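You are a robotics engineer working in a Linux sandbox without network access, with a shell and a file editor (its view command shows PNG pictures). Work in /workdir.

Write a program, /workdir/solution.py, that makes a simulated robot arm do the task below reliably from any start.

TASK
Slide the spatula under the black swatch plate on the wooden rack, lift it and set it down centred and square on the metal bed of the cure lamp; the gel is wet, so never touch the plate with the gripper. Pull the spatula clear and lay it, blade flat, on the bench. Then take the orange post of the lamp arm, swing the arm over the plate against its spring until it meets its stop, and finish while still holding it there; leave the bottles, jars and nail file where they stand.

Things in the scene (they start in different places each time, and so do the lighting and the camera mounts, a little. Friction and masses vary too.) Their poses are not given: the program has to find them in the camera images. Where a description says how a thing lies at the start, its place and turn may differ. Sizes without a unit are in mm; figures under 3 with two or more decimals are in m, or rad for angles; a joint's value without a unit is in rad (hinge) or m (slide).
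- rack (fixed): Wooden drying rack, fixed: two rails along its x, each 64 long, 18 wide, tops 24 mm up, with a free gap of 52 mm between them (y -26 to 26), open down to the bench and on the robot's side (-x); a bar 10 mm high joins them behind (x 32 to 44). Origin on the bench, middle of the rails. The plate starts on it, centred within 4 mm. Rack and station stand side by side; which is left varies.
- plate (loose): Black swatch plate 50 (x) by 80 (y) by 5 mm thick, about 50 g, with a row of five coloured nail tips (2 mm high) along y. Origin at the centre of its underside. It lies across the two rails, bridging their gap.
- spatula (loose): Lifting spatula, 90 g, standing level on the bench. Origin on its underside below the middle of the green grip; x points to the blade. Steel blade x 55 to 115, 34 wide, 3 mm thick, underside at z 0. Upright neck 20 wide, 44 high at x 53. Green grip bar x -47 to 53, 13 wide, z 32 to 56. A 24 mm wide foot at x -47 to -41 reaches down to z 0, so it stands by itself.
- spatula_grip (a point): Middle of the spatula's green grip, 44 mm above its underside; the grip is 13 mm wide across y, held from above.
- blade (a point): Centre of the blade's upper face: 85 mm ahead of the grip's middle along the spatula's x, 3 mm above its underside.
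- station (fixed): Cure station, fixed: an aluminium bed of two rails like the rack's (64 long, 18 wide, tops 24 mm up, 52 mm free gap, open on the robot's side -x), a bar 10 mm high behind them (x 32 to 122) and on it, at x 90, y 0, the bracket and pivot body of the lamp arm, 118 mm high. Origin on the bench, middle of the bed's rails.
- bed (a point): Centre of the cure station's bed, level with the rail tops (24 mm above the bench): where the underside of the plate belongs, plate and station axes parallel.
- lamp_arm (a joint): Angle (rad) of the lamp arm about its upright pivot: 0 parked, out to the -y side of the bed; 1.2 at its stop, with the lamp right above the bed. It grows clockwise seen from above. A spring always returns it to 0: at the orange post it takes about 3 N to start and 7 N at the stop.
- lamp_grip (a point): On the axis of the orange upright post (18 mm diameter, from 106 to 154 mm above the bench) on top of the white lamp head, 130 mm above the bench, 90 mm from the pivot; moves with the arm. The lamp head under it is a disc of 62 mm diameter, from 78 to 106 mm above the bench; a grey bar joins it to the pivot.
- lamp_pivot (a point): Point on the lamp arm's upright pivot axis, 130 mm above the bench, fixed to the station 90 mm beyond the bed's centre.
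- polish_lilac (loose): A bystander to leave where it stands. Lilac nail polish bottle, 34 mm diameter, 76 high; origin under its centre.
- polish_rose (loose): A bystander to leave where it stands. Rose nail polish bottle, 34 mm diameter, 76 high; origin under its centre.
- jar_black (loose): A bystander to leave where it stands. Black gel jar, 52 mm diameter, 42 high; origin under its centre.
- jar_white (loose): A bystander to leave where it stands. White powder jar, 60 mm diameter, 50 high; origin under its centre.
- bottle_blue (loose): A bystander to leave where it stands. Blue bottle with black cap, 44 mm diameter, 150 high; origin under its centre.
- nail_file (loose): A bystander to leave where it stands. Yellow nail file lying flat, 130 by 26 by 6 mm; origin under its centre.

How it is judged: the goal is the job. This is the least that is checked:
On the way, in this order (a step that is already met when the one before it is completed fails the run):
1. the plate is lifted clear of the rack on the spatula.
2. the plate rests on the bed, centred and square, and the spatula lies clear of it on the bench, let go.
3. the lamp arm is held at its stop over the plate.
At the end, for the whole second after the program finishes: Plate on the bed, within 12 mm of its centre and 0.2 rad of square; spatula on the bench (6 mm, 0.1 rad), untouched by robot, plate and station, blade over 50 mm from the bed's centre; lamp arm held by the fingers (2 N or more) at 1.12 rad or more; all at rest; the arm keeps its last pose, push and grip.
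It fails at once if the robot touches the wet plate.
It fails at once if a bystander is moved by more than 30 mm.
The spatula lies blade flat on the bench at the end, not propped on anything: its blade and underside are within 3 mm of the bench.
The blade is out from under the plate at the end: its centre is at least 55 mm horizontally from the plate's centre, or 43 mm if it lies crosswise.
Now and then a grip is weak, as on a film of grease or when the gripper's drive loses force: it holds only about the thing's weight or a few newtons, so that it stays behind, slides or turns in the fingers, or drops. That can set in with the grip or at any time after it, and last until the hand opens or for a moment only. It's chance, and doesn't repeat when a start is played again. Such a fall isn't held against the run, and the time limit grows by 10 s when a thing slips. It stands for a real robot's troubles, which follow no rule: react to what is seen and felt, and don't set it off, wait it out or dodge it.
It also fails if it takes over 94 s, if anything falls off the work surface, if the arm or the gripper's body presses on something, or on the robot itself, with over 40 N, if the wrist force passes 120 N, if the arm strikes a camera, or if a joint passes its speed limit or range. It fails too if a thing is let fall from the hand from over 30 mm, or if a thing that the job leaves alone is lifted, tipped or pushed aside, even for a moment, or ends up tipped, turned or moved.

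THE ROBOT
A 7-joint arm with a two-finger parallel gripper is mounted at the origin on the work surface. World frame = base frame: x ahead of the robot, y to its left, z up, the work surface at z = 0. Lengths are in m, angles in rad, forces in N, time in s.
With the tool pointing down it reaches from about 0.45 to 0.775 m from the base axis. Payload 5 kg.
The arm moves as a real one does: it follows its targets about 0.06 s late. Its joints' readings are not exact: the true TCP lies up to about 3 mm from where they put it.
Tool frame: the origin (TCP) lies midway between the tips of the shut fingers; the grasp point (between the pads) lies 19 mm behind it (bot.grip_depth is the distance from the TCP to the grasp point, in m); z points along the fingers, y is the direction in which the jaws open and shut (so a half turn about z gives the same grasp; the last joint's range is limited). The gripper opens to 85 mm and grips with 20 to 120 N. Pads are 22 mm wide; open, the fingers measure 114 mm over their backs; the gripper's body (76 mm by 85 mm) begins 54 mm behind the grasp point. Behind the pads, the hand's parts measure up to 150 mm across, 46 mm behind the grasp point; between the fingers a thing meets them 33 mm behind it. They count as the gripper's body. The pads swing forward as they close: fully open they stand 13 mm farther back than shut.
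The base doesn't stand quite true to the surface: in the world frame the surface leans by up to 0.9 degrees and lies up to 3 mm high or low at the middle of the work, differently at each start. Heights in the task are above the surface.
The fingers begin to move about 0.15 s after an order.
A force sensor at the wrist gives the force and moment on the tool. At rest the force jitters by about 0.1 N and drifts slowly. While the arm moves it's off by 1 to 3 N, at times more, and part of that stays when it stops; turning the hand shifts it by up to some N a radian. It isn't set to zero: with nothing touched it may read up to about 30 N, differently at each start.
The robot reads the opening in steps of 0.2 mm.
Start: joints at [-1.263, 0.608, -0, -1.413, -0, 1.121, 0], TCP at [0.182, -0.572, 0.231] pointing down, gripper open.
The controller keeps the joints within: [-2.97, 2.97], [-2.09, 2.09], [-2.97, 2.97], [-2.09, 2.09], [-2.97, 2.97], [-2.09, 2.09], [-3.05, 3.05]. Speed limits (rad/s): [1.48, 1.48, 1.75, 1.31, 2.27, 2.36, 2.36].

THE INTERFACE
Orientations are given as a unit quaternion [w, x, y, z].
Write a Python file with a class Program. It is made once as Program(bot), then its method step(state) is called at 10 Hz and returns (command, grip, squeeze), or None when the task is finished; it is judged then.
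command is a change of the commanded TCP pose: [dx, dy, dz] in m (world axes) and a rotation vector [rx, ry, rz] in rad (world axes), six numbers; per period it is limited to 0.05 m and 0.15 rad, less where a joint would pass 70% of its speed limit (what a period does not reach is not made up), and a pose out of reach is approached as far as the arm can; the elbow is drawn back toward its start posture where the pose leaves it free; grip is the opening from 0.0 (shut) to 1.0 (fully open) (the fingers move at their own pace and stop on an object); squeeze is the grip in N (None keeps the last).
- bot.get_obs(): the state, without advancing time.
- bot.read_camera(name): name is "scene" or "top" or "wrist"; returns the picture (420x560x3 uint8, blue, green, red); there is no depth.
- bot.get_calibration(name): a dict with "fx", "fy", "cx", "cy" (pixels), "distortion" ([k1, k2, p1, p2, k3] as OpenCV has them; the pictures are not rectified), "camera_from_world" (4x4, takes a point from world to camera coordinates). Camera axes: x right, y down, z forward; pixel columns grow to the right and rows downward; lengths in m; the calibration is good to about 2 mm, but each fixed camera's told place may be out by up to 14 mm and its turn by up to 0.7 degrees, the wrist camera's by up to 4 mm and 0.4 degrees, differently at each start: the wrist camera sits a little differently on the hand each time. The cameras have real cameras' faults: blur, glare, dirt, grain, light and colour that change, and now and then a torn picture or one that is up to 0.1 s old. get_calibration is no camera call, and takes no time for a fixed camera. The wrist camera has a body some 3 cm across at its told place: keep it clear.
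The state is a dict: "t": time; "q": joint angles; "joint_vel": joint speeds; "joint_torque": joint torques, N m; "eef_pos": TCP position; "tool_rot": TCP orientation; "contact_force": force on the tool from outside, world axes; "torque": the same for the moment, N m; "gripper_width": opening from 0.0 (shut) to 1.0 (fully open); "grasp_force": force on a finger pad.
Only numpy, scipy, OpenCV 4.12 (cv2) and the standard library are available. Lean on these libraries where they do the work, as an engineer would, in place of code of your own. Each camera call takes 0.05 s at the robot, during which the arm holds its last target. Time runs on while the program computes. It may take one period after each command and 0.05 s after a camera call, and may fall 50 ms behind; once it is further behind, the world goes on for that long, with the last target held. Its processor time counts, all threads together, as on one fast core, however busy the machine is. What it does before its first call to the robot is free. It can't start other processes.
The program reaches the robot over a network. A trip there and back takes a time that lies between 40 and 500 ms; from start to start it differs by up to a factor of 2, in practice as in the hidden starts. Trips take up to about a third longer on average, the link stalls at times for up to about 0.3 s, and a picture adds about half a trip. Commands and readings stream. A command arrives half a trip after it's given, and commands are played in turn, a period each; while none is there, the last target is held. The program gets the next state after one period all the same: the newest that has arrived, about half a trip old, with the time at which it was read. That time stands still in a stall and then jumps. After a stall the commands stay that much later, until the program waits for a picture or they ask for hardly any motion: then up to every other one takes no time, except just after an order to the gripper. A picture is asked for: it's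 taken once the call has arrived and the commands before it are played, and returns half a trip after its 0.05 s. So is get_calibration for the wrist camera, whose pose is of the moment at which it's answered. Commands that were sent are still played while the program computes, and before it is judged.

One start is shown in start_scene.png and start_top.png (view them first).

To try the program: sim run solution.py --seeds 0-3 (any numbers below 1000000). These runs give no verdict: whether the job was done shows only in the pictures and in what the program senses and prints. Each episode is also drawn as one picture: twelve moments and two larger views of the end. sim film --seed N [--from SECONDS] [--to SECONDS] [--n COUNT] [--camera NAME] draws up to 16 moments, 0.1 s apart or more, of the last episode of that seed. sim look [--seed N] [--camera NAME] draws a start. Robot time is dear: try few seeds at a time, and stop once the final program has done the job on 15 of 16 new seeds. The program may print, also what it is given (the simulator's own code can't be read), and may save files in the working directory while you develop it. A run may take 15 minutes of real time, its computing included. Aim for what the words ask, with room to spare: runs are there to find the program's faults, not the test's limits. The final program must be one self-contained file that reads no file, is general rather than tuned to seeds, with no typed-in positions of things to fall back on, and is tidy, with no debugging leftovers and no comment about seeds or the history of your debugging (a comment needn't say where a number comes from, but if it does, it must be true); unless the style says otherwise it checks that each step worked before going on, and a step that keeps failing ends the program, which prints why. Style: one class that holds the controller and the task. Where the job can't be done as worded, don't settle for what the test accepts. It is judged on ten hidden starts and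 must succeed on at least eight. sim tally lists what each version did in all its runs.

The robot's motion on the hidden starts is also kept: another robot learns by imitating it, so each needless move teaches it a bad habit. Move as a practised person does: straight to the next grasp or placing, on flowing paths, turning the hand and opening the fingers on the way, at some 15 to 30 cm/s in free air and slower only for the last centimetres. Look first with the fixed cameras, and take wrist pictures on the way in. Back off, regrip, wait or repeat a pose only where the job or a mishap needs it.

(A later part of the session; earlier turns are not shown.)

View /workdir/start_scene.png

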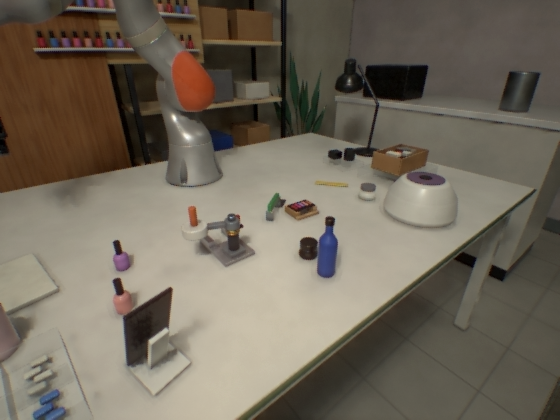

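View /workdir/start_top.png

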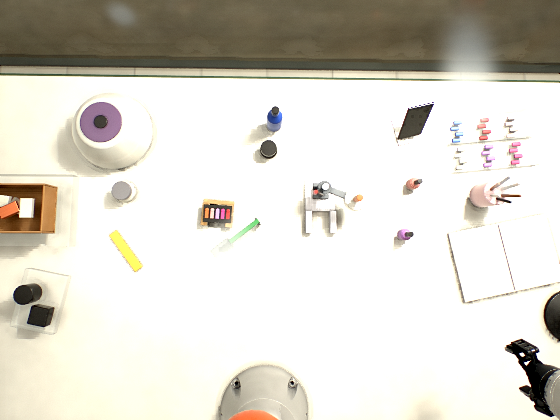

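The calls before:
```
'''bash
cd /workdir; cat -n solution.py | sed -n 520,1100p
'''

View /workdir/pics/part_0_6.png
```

```text
   520	        before = self.snapshot()
   521	        found, loose = True, False
   522	        if self.parent["plate"] == "spatula" or self.in_view(view, "plate", 150):
   523	            found = self.find(view, "plate", RAIL_TOP / 2, (6, 6, 12, 10, 10, 80))
   524	            x, y = self.pose("plate", self.support("plate"))[:2, 3]
   525	            loose = abs(x) > 0.03 or abs(y) > 0.018
   526	            self.seat("plate", "bench", BLADE_TOP if loose else RAIL_TOP)
   527	            self.loosen("plate", SLID)
   528	            found = found and self.track(view, "plate")
   529	        found = found and self.find(view, "spatula", 0, FALLEN, 0.6)
   530	        if found and loose:
   531	            x, y = self.pose("plate", "spatula")[:2, 3]
   532	            found = abs(x - LOAD_X) < 0.025 and abs(y) < 0.017
   533	            self.seat("plate", "spatula", BLADE_TOP)
   534	        if not found:
   535	            self.restore(before)
   536	        return found
   537	
   538	    def swing_lamp(self):
   539	        """From above the post: take it, with one pad behind it, and swing it round until the stop is felt."""
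   540	        yield from self.follow([(self.on_post(0.01, 0.165), FAST), (self.on_post(0.01), 1.5 * SLOW)])
   541	        yield from self.close(POST_WIDTH, "post")
   542	        self.guard, self.trail = 3 * BUMP, []
   543	        arc = [(self.on_post(angle), 0.1 if angle < 1.05 else GENTLE) for angle in np.linspace(0.05, LAMP_STOP, 24)]
   544	        yield from self.follow(arc, yielding=True)
   545	        yield from self.settle()
   546	        stop = key_of(self.pose("station"))[YAW]
   547	        spring = np.median([-force @ pose[:3, Y] for pose, force in self.trail
   548	                            if 0.05 < wrap(key_of(pose)[YAW] - stop) < 0.5])
   549	        for _ in range(10):
   550	            excess = -self.force() @ frames(self.key)[:3, Y] - spring
   551	            if 4 < excess < 18:
   552	                return
   553	            advance = np.clip((10 - excess) / SIDE_STIFFNESS, -1.5 * MM, 0.9 * MM)
   554	            axes = frames(self.key)[:3, :3]
   555	            shift = axes @ (5 * GIVE * (self.force() @ axes) + (0, advance, 0))
   556	            yield from self.tick(self.key + np.r_[shift, 0, 0, -advance / LAMP_RADIUS])
   557	            yield from self.settle()
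   558	        raise Mishap("the lamp arm's stop is not felt")
   559	
   560	    def on_post(self, angle, height=POST_GRASP_Z):
   561	        """The hand's key on the lamp's post at an angle of the lamp arm."""
   562	        return hand_key(self.pose("station") @ frame(LAMP_RADIUS, z=height, yaw=LAMP_STOP - angle) @ frame(-LAMP_RADIUS))
   563	
   564	    def recover_lamp(self):
   565	        """Lead the lamp arm back to where it parks and let go, so that its spring cannot slam it."""
   566	        held, self.held, self.guard = self.held, None, np.inf
   567	        yield from self.back_off()
   568	        if held:
   569	            angle = LAMP_STOP - key_of(self.pose("hand", "station"))[YAW]
   570	            yield from self.follow([(self.on_post(a), 0.1) for a in np.linspace(angle, 0, 24)])
   571	        self.opening = POST_OPENING
   572	        yield from self.wait(lambda: abs(self.width() - POST_OPENING) < 8 * MM, "the fingers do not open")
   573	        yield from self.follow([(np.r_[self.key[:2], HOVER_Z, self.key[3:]], FAST), (self.on_post(0, HOVER_Z), FAST)])
   574	        self.guard = BUMP
   575	        yield from self.check("station")
   576	
   577	    # ------------------------------------------------------------ checks and places
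   578	    def check(self, *names):
   579	        """Take a wrist picture and make sure that the named things are where they should be."""
   580	        for _ in range(3):
   581	            view = yield from self.look()
   582	            before, grip = self.snapshot(), self.local["spatula"]
   583	            slack = {"spatula": SLIPPED, "plate": SLID}
   584	            missing = [name for name in names
   585	                       if not self.track(view, name, slack.get(name, FIXED)) and self.in_view(view, name, 30)]
   586	            if self.held == "spatula":
   587	                ends = np.array([(TAIL_X, 0, 0), (TIP_X, 0, 0)])
   588	                if np.linalg.norm(apply(grip, ends) - apply(self.local["spatula"], ends), axis=1).max() > 7 * MM:
   589	                    raise Mishap("the spatula has slipped in the fingers")
   590	            if not missing:
   591	                return view
   592	            self.restore(before)
   593	        raise Mishap(f"the {missing[0]} is not where it should be")
   594	
   595	    def plate_placed(self, leeway=1):
   596	        key = key_of(self.pose("plate", "station"))
   597	        return self.parent["plate"] == "bench" and np.hypot(*key[:2]) < 5 * MM * leeway and abs(key[YAW]) < 0.09 * leeway
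   598	
   599	    def spatula_laid(self):
   600	        """Whether the spatula stands level on the bench, away from plate and station."""
   601	        key = key_of(self.pose("spatula", "bench"))
   602	        blade = (self.pose("spatula", "station") @ frame(0.085))[:2, 3]
   603	        room = min(gap(SHAPES[name], self.pose(name, "spatula"), SHAPES["spatula"].points).min()
   604	                   for name in self.solids("spatula").keys() - {"hand"})
   605	        return abs(key[Z]) < 4 * MM and np.abs(key[ROLL:YAW]).max() < 0.06 and np.hypot(*blade) > 0.062 and room > 3 * MM
   606	
   607	    def support(self, name):
   608	        return min(("rack", "station"), key=lambda other: np.hypot(*self.pose(name, other)[:2, 3]))
   609	
   610	    def blade_in(self):
   611	        """The support in or over whose gap the blade's tip is, if any."""
   612	        support = self.support("spatula")
   613	        tip = key_of(self.pose("spatula", support) @ frame(TIP_X))
   614	        return support if MOUTH_X + 5 * MM < tip[X] < 0.05 and abs(tip[Y]) < 0.014 and abs(tip[YAW]) < 0.5 else None
   615	
   616	    def lane(self, support):
   617	        """The frame of a support, shifted and turned toward the plate as far as its gap allows."""
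   618	        plate = key_of(self.pose("plate", support))
   619	        return self.pose(support) @ frame(y=np.clip(plate[Y], -3.5 * MM, 3.5 * MM), yaw=np.clip(plate[YAW], -0.03, 0.03))
   620	
   621	    def holding(self, spatula):
   622	        """The hand's key for a pose of the spatula, dipping the blade where level is too near the base."""
   623	        dips = frames(np.outer(np.linspace(0, 0.3, 61), np.eye(6)[PITCH]))
   624	        hands = spatula @ frame(TIP_X) @ dips @ frame(-TIP_X) @ self.pose("hand", "spatula")
   625	        return hand_key(hands[np.argmin(strain(hands))])
   626	
   627	    def parking(self, wish):
   628	        """The place nearest the wished one, and in the clear from it, where the spatula can stand and be taken."""
   629	        bench = self.pose("bench")
   630	        tip = key_of(np.linalg.inv(bench) @ wish @ frame(TIP_X)) * (1, 1, 0, 0, 0, 1)
   631	        steps = np.arange(-9, 10)
   632	        shifts = np.array(list(product(0.014 * steps, 0.014 * steps, [0], [0], [0], 0.14 * steps)))
   633	        places = bench @ frames(tip + shifts) @ frame(-TIP_X)
   634	        holds = self.pose("hand", "spatula"), frame(GRASP_X, 0, GRASP_Z - self.bot.grip_depth)
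   635	        costs = 0.06 * np.abs(shifts[:, YAW]) + sum(
   636	            np.linalg.norm((places - places[len(places) // 2]) @ (x, 0, 0, 1), axis=1) for x in (GRASP_X, TIP_X))
   637	        body = np.vstack([apply(holds[0], self.body(OPENING)), apply(holds[1], self.body(OPENING, False))])
   638	
   639	        def room(poses):
   640	            return np.min(list(self.clearances(poses, body).values()), 0)
   641	
   642	        on_the_way = min(6 * MM, room(places[len(places) // 2]) - 2 * MM)
   643	        for batch in np.array_split(np.argsort(costs), 100):
   644	            batch = batch[strain(places[batch] @ holds[0]) + strain(places[batch] @ holds[1]) == 0]
   645	            for i in batch[room(places[batch]) > 8 * MM] if len(batch) else ():
   646	                blade = places[i] @ (0.085, 0, 0, 1)
   647	                way = bench @ frames(tip + np.outer((0.2, 0.4, 0.6, 0.8), shifts[i])) @ frame(-TIP_X)
   648	                if room(way).min() >= on_the_way and all(
   649	                        np.linalg.norm(blade - self.pose(name)[:, 3]) > 0.068 for name in ("rack", "station")):
   650	                    return places[i]
   651	        raise Failure("there is no free place for the spatula")
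   652	
   653	    # ------------------------------------------------------------ paths
   654	    def body(self, opening, loaded=True):
   655	        """Points that outline the hand, its camera and what it carries, in the hand frame."""
   656	        ball = np.array([p for p in product((-1, 0, 1), repeat=3) if any(p)])
   657	        points = [HANDS[round(opening / 0.006)].points,
   658	                  self.local["wrist"][:3, 3] + 0.018 * ball / np.linalg.norm(ball, axis=1)[:, None]]
   659	        return np.vstack(points + [apply(self.pose(name, "hand"), SHAPES[name].points[::4])
   660	                                   for name in ("spatula", "plate") if loaded and "hand" in self.chain(name)])
   661	
   662	    def clearances(self, poses, body):
   663	        """For each thing that is not carried, its distance from the body at each of the poses."""
   664	        points = (poses[..., :3, :].reshape(-1, 4) @ np.c_[body, np.ones(len(body))].T).reshape(*poses.shape[:-2], 3, -1)
   665	        return {name: gap(shape, self.pose(name), points.swapaxes(-1, -2)).min(-1)
   666	                for name, shape in SHAPES.items() if name in self.local and "hand" not in self.chain(name)}
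   667	
   668	    def leave(self):
   669	        """The legs that bring hand or spatula out of close quarters, ahead of a free move."""
   670	        if self.parent["spatula"] != "hand":
   671	            low = self.key[Z] < 0.07
   672	            return [(hand_key(frames(self.key) @ frame(z=0.07 - self.key[Z])), CARRY)] if low else []
   673	        self.put("hand", None, frames(self.key), HAND_DOUBT)
   674	        support = self.blade_in()
   675	        tip = key_of(self.pose("spatula", support or "bench") @ frame(TIP_X))
   676	        if support and self.parent["plate"] != "spatula":
   677	            lane = self.pose(support) @ frame(z=SLIDE_Z)
   678	            return [(self.holding(lane @ frame(*tip[:2], yaw=tip[YAW]) @ frame(-TIP_X)), GENTLE),
   679	                    (self.holding(lane @ frame(MOUTH_X - TIP_X)), 1.5 * SLOW)]
   680	        rise = (CARRY_Z if support else SKIM_Z) - tip[Z]
   681	        return [(self.key + rise * np.eye(6)[Z], SLOW)] if rise > 4 * MM else []
   682	
   683	    def route(self, lead, goal, speed):
   684	        """The lead's legs and then the shortest, lowest curve to the goal that stays clear and in reach."""
   685	        start = lead[-1][0] if lead else self.key
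   686	        u = np.linspace(0, 1, 21)[:, None]
   687	        bezier = np.hstack([(1 - u) ** 3, 3 * u * (1 - u) ** 2, 3 * u * u * (1 - u), u ** 3])
   688	        ramp = bezier[:, 2:].sum(1, keepdims=True)
   689	        swerves = [(0, 0)] + [(r * np.cos(a), r * np.sin(a)) for r in (0.02, 0.05, 0.11, 0.2) for a in np.arange(8) * np.pi / 4]
   690	        options = np.array([(lift, *swerve, both) for lift, swerve, both in product((0, 0.015, 0.035, 0.06, 0.1, 0.22), swerves, (0, 1))])
   691	        controls = np.tile(np.array([start, start, goal, goal])[:, :3], (len(options), 1, 1))
   692	        controls[:, 1:3, Z] = (min if self.parent["spatula"] == "hand" else max)(start[Z], goal[Z]) + options[:, :1]
   693	        controls[:, 1, :2] += options[:, 1:3]
   694	        controls[:, 2, :2] += options[:, 1:3] * options[:, 3:]
   695	        curves = bezier @ controls
   696	        cost = np.linalg.norm(np.diff(curves, axis=1), axis=2).sum(1) + 4 * options[:, 0] + 0.2 * np.hypot(*options[:, 1:3].T)
   697	        paths, costs = [], []
   698	        for turn, pivot, extra in ((ramp, 0, 0), (ramp, TIP_X - GRASP_X, 0.005), (ramp ** 3, 0, 0.02), (1 - (1 - ramp) ** 3, 0, 0.02)):
   699	            keys = np.hstack([np.zeros((len(u), 3)), start[3:] + turn * (goal - start)[3:]])
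   700	            arms = pivot * frames(keys)[:, :3, X]
   701	            keys[:, :3] = arms[0] + ramp * (arms[-1] - arms[0]) - arms
   702	            paths.append(keys + np.dstack([curves, 0 * curves]))
   703	            costs.append(cost + extra)
   704	        paths, costs = np.concatenate(paths), np.concatenate(costs)
   705	        body, order = self.body(self.width() if self.held else self.opening), np.argsort(costs)
   706	        for batch in np.split(order, np.arange(1, len(order), 24)):
   707	            if costs[batch[0]] > costs.min():
   708	                break
   709	            poses = frames(paths[batch].reshape(-1, 6))
   710	            costs[batch] += 15 * np.maximum(strain(poses) - 3 * MM, 0).reshape(len(batch), -1).sum(1)
   711	            way = [np.linalg.norm(paths[batch, :, :3] - end[:3], axis=2) / 5 for end in (start, goal)]
   712	            heights = (np.linalg.inv(self.pose("bench")) @ poses)[:, Z] @ np.c_[body, np.ones(len(body))].T
   713	            for room in (heights.min(1), *self.clearances(poses, body).values()):
   714	                room = room.reshape(len(batch), -1)
   715	                need = np.minimum(room[:, :1] + way[0], room[:, -1:] + way[1]).clip(max=ROOM)
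   716	                costs[batch] += 30 * np.maximum(need - MM - room, 0).sum(1)
   717	        return lead + [(key, speed) for key in paths[np.argmin(costs), 1:]]
   718	
   719	    def follow(self, legs, yielding=False):
   720	        """Move through (key, speed) legs within the joints' speeds, rounding corners, start and stop."""
   721	        keys = np.array([self.key] + [key for key, _ in legs])
   722	        fine = np.linspace(0, len(legs), 4 * len(legs) + 1)
   723	        keys = np.column_stack([np.interp(fine, np.arange(len(keys)), column) for column in keys.T])
   724	        steps = np.diff(keys, axis=0)
   725	        times = np.max([np.linalg.norm(steps[:, :3], axis=1) / np.repeat([speed for _, speed in legs], 4),
   726	                        np.linalg.norm(steps[:, 3:], axis=1) / TURN_SPEED,
   727	                        (np.abs(wrap(np.diff(posture(frames(keys))[0], axis=0))) / JOINT_SPEEDS).max(1)], 0)
   728	        times = np.r_[0, np.cumsum(times + 1e-9)]
   729	        count = int(np.ceil(times[-1] / PERIOD))
   730	        clock = np.arange(-2, count + 3) * times[-1] / count
   731	        path = np.column_stack([np.interp(clock, times, column) for column in keys.T])
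   732	        give = np.zeros(3)
   733	        for key in convolve1d(path, BLEND, axis=0, mode="nearest")[1:]:
   734	            if yielding:
   735	                force = self.force() @ self.hand()[:3, :3]
< truncated lines 217-272 >
..., 3] = self.state["eef_pos"]
   792	        return pose
   793	
   794	    def width(self):
   795	        return self.state["gripper_width"] * JAW_SPAN
   796	
   797	    def force(self):
   798	        return np.asarray(self.state["contact_force"]) - self.zero
   799	
   800	    def sync(self):
   801	        """With the arm at rest, take its pose and the idle wrist force from the newest readings."""
   802	        self.state = self.bot.get_obs()
   803	        self.put("hand", None, self.hand(), HAND_DOUBT)
   804	        key = key_of(self.hand())
   805	        if self.key is not None:
   806	            key[YAW] = self.key[YAW] + wrap(key[YAW] - self.key[YAW])
   807	        self.key, self.zero = key, np.array(self.state["contact_force"])
   808	
   809	    def picture(self, camera):
   810	        return make_view(camera, self.bot.read_camera(camera), self.calibrations[camera])
   811	
   812	    def look(self):
   813	        for _ in range(2):
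   814	            yield from self.tick(self.key)
   815	        view = self.picture("wrist")
   816	        self.sync()
   817	        return view
   818	
   819	    # ------------------------------------------------------------ the scene graph and its filter
   820	    def slot(self, name):
   821	        return slice(6 * NODES.index(name), 6 * NODES.index(name) + 6)
   822	
   823	    def chain(self, name):
   824	        return [name] + self.chain(self.parent[name]) if name else []
   825	
   826	    def pose(self, name, base=None):
   827	        if base:
   828	            return np.linalg.inv(self.pose(base)) @ self.pose(name)
   829	        return self.pose(self.parent[name]) @ self.local[name] if name else np.eye(4)
   830	
   831	    def snapshot(self):
   832	        return dict(self.local), dict(self.parent), self.cov.copy()
   833	
   834	    def restore(self, snapshot):
   835	        self.local, self.parent, self.cov = snapshot
   836	
   837	    def jacobian(self, name, base):
   838	        """How the nodes' errors move a node against a base, as a twist in the node's axes."""
   839	        out = np.zeros((6, len(self.cov)))
   840	        for sign, nodes in ((1, self.chain(name)), (-1, self.chain(base))):
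   841	            for node in nodes:
   842	                pose = self.pose(node, name)
   843	                turn, lever = pose[:3, :3], np.cross(pose[:3, 3], pose[:3, :3].T).T
   844	                out[:, self.slot(node)] += sign * np.block([[turn, lever], [np.zeros((3, 3)), turn]])
   845	        return out
   846	
   847	    def put(self, name, parent, local, doubt):
   848	        self.parent[name], self.local[name] = parent, local
   849	        self.cov[self.slot(name)] = self.cov[:, self.slot(name)] = 0
   850	        self.loosen(name, doubt)
   851	
   852	    def loosen(self, name, doubt):
   853	        self.cov[self.slot(name), self.slot(name)] += covariance(doubt)
   854	
   855	    def seat(self, name, parent, height=None, hand=None):
   856	        """Hand a thing over to a new parent: lying on it at a height, or else between its pads."""
   857	        self.put("hand", None, frames(self.key if hand is None else hand), HAND_DOUBT)
   858	        fixed = [Y, ROLL, YAW] if height is None else [Z, ROLL, PITCH]
   859	        key, jacobian = key_of(self.pose(name, parent)), self.jacobian(name, parent)
   860	        key[fixed], jacobian[fixed] = (height or 0, 0, 0), 0
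   861	        change = np.eye(len(self.cov))
   862	        change[self.slot(name)] = jacobian
   863	        self.cov = change @ self.cov @ change.T
   864	        self.parent[name], self.local[name] = parent, frames(key)
   865	        self.loosen(name, (1, 0.3, 0.7, 4, 8, 4) if height is None else (0.7, 0.7, 0.2, 2, 2, 8))
   866	
   867	    def correct(self, name, base, information, twist):
   868	        """Kalman update with a measured twist of a node against a base."""
   869	        jacobian = self.jacobian(name, base)
   870	        cross = self.cov @ jacobian.T
   871	        gain = cross @ np.linalg.solve(np.eye(6) + information @ jacobian @ cross, information)
   872	        self.cov -= gain @ cross.T
   873	        self.cov = (self.cov + self.cov.T) / 2
   874	        for node in self.local:
   875	            self.local[node] = moved(self.local[node], gain[self.slot(node)] @ twist)
   876	
   877	    def belief(self, view, name):
   878	        """A thing's pose in a camera, and the covariance of that pose."""
   879	        jacobian = self.jacobian(name, view.camera)
   880	        return self.pose(name, view.camera), jacobian @ self.cov @ jacobian.T
   881	
   882	    # ------------------------------------------------------------ seeing
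   883	    def solids(self, but):
   884	        things = {name: shape for name, shape in SHAPES.items() if name != but and name in self.local}
   885	        return dict(things, hand=HANDS[round(self.width() / 0.006)])
   886	
   887	    def edges(self, view, name, pose):
   888	        """A thing's edge points that show at this pose in the camera: points, cues, outward normals."""
   889	        shape = SHAPES[name]
   890	        eye = np.linalg.inv(pose)[:3, 3]
   891	        seen = apply(pose, shape.points)
   892	        facing = np.einsum("nij,nj->ni", shape.faces, eye - shape.points) > 0
   893	        shows = (facing[:, 0] != facing[:, 1]) | facing[:, 0] & (shape.cues == 0) & ~shape.smooth
   894	        keep = np.flatnonzero(shows & (shape.cues >= 0) & (np.abs(seen[:, :2]) < seen[:, 2:]).all(1))
   895	        keep = keep[~hidden(shape, shape.points[keep], eye, -0.2 * MM)]
   896	        for other, solid in self.solids(name).items():
   897	            camera = self.pose(view.camera, other)
   898	            keep = keep[~hidden(solid, apply(camera, seen[keep]), camera[:3, 3], (other == "hand") * 3 * MM)]
   899	        if not len(keep):
   900	            return np.zeros((0, 3)), keep, np.zeros((0, 2))
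   901	        pixels, rates = project(view, pose, shape.points[keep])
   902	        along = np.einsum("nij,nj->ni", rates[..., :3], shape.tangents[keep])
   903	        normals = along[:, ::-1] * (1, -1) / (np.hypot(*along.T)[:, None] + 1e-9)
   904	        outward = np.einsum("nij,nj->ni", rates[..., :3], shape.faces[keep].sum(1))
   905	        normals *= np.sign((normals * outward).sum(1))[:, None]
   906	        good = ((pixels > 4) & (pixels < np.subtract(view.layers[0].shape[::-1], 5))).all(1)
   907	        good &= np.hypot(*along.T) > 0.3 * view.matrix[0, 0] / seen[keep, 2]
   908	        return shape.points[keep[good]], shape.cues[keep[good]], normals[good]
   909	
   910	    def in_view(self, view, name, points=60):
   911	        return name in self.local and len(self.edges(view, name, self.pose(name, view.camera))[0]) > points
   912	
   913	    def scan(self, view, name, pose, cov):
   914	        """Try a grid of poses along the three most doubtful directions; the best evidence and pose."""
   915	        points, cues, normals = self.edges(view, name, pose)
   916	        if len(points) < 20:
   917	            return 0.0, pose
   918	        few = np.random.default_rng(0).permutation(len(points))[:120]
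   919	        pixels, rates = project(view, pose, points[few])
   920	        values, vectors = np.linalg.eigh(cov)
   921	        root = vectors * np.sqrt(np.abs(values))
   922	        _, spread, axes = np.linalg.svd((rates @ root).reshape(-1, 6) / np.sqrt(len(few)), full_matrices=False)
   923	        counts = np.clip(np.ceil(2 * spread[:3]), 1, 12).astype(int)
   924	        grid = np.stack(np.meshgrid(*(np.linspace(-3, 3, 2 * n + 1) for n in counts)), -1).reshape(-1, 3)
   925	        grid = grid[(grid ** 2).sum(1) < 13]
   926	        twists = grid @ axes[:3] @ root.T
   927	        trials = pixels.astype(np.float32)[:, None] + twists.astype(np.float32) @ rates.astype(np.float32).swapaxes(1, 2)
   928	        weights = np.where(cues[few] == 0, 1.0, 2.0)
   929	        scores = weights @ response(view.fields, cues[few], trials, normals[few])
   930	        best = np.argmax(scores * (1 - 0.005 * (grid ** 2).sum(1)))
   931	        return (scores[best] - CHANCE * weights.sum()) * len(points) / len(few), moved(pose, twists[best])
   932	
   933	    def refine(self, view, name, prior, cov, pose):
   934	        """Pull a thing's edges onto the picture's; the share that fit, their information and twist, the pose."""
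   935	        twist = twist_between(prior, pose)
   936	        for reach in (5.0, 3.5, 2.5, 2.0, 2.0):
   937	            if reach > 3:
   938	                points, cues, normals = self.edges(view, name, moved(prior, twist))
   939	                if len(points) < 20:
   940	                    return 0.0, None, None, None
   941	            pixels, rates = project(view, moved(prior, twist), points)
   942	            offsets = np.arange(-reach, reach + 0.1, 0.25)
   943	            profile = response(view.slopes, cues, pixels[:, None] + offsets[:, None] * normals[:, None], normals)
   944	            profile = gaussian_filter1d(profile, 1.5, axis=1, mode="nearest")
   945	            peaks = np.zeros(profile.shape)
   946	            peaks[:, 1:-1] = profile[:, 1:-1] * (profile[:, 1:-1] > np.maximum(profile[:, :-2], profile[:, 2:]))
   947	            best = np.argmax(peaks * np.exp(-(offsets / reach) ** 2), 1)
   948	            strength, error = peaks[np.arange(len(best)), best] / view.floors[cues], offsets[best]
   949	            rows = np.einsum("ni,nij->nj", normals, rates)
   950	            weights = strength / (strength + 1) / (1 + (3 * error / reach) ** 2)
   951	            weights *= np.where(cues == 0, 1.0, 2.0) / (0.5 + len(points) / 40)
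   952	            information = rows.T * weights @ rows
   953	            pull = rows.T * weights @ (error + rows @ twist)
   954	            twist = np.linalg.solve(np.eye(6) + cov @ information, cov @ pull)
   955	        share = np.mean((strength > 0.5) & (np.abs(error) < 1.2))
   956	        return share, information, np.linalg.lstsq(information, pull, rcond=1e-9)[0], moved(prior, twist)
   957	
   958	    def track(self, view, name, slack=FIXED, search=None, least=MIN_SHARE):
   959	        """Fit a thing, which may have moved by the slack, and correct the belief; whether it was there."""
   960	        prior, cov = self.belief(view, name)
   961	        wide = cov + covariance(slack)
   962	        searches = [cov + covariance(FIXED) / 4, wide] if search is None else [search]
   963	        share, start = 0.0, prior
   964	        for search in searches + [covariance(FIXED)]:
   965	            fit = self.refine(view, name, prior, wide, self.scan(view, name, start, search)[1])
   966	            if fit[0] > share:
   967	                share, information, twist, start = fit
   968	            if share > 0.8:
   969	                break
   970	        if share < least:
   971	            return False
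   972	        if twist @ np.linalg.solve(np.eye(6) + information @ cov, information) @ twist > 30:
   973	            self.loosen(name, slack)
   974	        self.correct(name, view.camera, information, twist)
   975	        return True
   976	
   977	    def track_fixtures(self, view):
   978	        for name in ("plate", "rack", "station", "jar"):
   979	            if self.in_view(view, name) and self.parent[name] == "bench":
   980	                self.track(view, name)
   981	
   982	    def orient_spatula(self, views):
   983	        """The grip looks alike from both ends: turn the belief round if the blade shows at the other."""
   984	        flip, before = frame(6 * MM, yaw=np.pi), self.snapshot()
   985	        scores = []
   986	        for _ in range(2):
   987	            beliefs = [(view, *self.belief(view, "spatula")) for view in views]
   988	            scores.append(sum(self.scan(view, "spatula", pose, cov + covariance(FIXED))[0] for view, pose, cov in beliefs))
   989	            self.flip("spatula", flip)
   990	        self.restore(before)
   991	        if scores[1] > scores[0]:
   992	            self.flip("spatula", flip)
   993	        return scores[1] > scores[0]
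   994	
   995	    def flip(self, name, half_turn):
   996	        change = np.ones(len(self.cov))
   997	        change[self.slot(name)] = (-1, -1, 1, -1, -1, 1)
   998	        self.local[name], self.cov = self.local[name] @ half_turn, self.cov * np.outer(change, change)
   999	
  1000	    def spots(self, view, name, cue, size, height):
  1001	        """Patches of a cue's colour in the work area and off other things, strongest first, over the bench."""
  1002	        camera = self.pose(view.camera, "bench")
  1003	        blur = size * view.matrix[0, 0] * abs(camera[2, 2]) / (camera[2, 3] - height) / 4
  1004	        layer = view.layers[CUES.index(cue)]
  1005	        layer = np.maximum(layer, np.median(layer[::6, ::6]) - 0.1)
  1006	        layer = cv2.GaussianBlur(layer, (0, 0), blur) - cv2.blur(layer, (int(12 * blur) | 1,) * 2)
  1007	        v, u = np.nonzero((layer == maximum_filter(layer, int(6 * blur) | 1)) & (layer > 0.01))
  1008	        if not len(u):
  1009	            return []
  1010	        order = np.argsort(-layer[v, u])
  1011	        rays = cv2.undistortPoints(np.c_[u, v][order, None].astype(float), view.matrix, view.distortion)
  1012	        rays = np.c_[rays[:, 0], np.ones(len(u))] @ camera[:3, :3].T
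  1013	        points = camera[:3, 3] + rays * (height - camera[2, 3]) / rays[:, 2:]
  1014	        x, y, _ = apply(self.pose("bench"), points).T
  1015	        inside = (rays[:, 2] < 0) & (x > 0.25) & (np.hypot(x, y) < 0.95) & (np.abs(y) < 0.48)
  1016	        for other in self.solids(name).keys() - {"hand"} if name not in self.local else ():
  1017	            inside &= gap(SHAPES[other], self.pose(other, "bench"), points) > 6 * MM
  1018	        return points[inside]
  1019	
  1020	    def find(self, view, name, height, slack=FIXED, least=MIN_SHARE):
  1021	        """Search the whole picture for a thing that stands at about the given height over the bench."""
  1022	        cue, size, mark, count, yaws, doubt = MARKS[name]
  1023	        bench, mark = self.pose("bench", view.camera), np.multiply(mark, MM)
  1024	        if name in self.local:
  1025	            yaws = key_of(self.pose(name))[YAW] + np.arange(-4, 5) * 0.3
  1026	        tries = [self.scan(view, name, bench @ frame(*spot, yaw=yaw) @ frame(*-mark), covariance(doubt))
  1027	                 for spot in self.spots(view, name, cue, size * MM, mark[Z] + height)[:count] for yaw in yaws]
  1028	        before = self.snapshot()
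  1029	        if tries:
  1030	            key = key_of(np.linalg.inv(bench) @ max(tries, key=lambda found: found[0])[1])
  1031	            self.put(name, "bench", frame(*key[:2], height, yaw=key[YAW]), (40, 40, 0.2, 2, 2, 200))
  1032	            if self.track(view, name, slack, covariance(doubt) / 4, least):
  1033	                return True
  1034	        self.restore(before)
  1035	        return False
```

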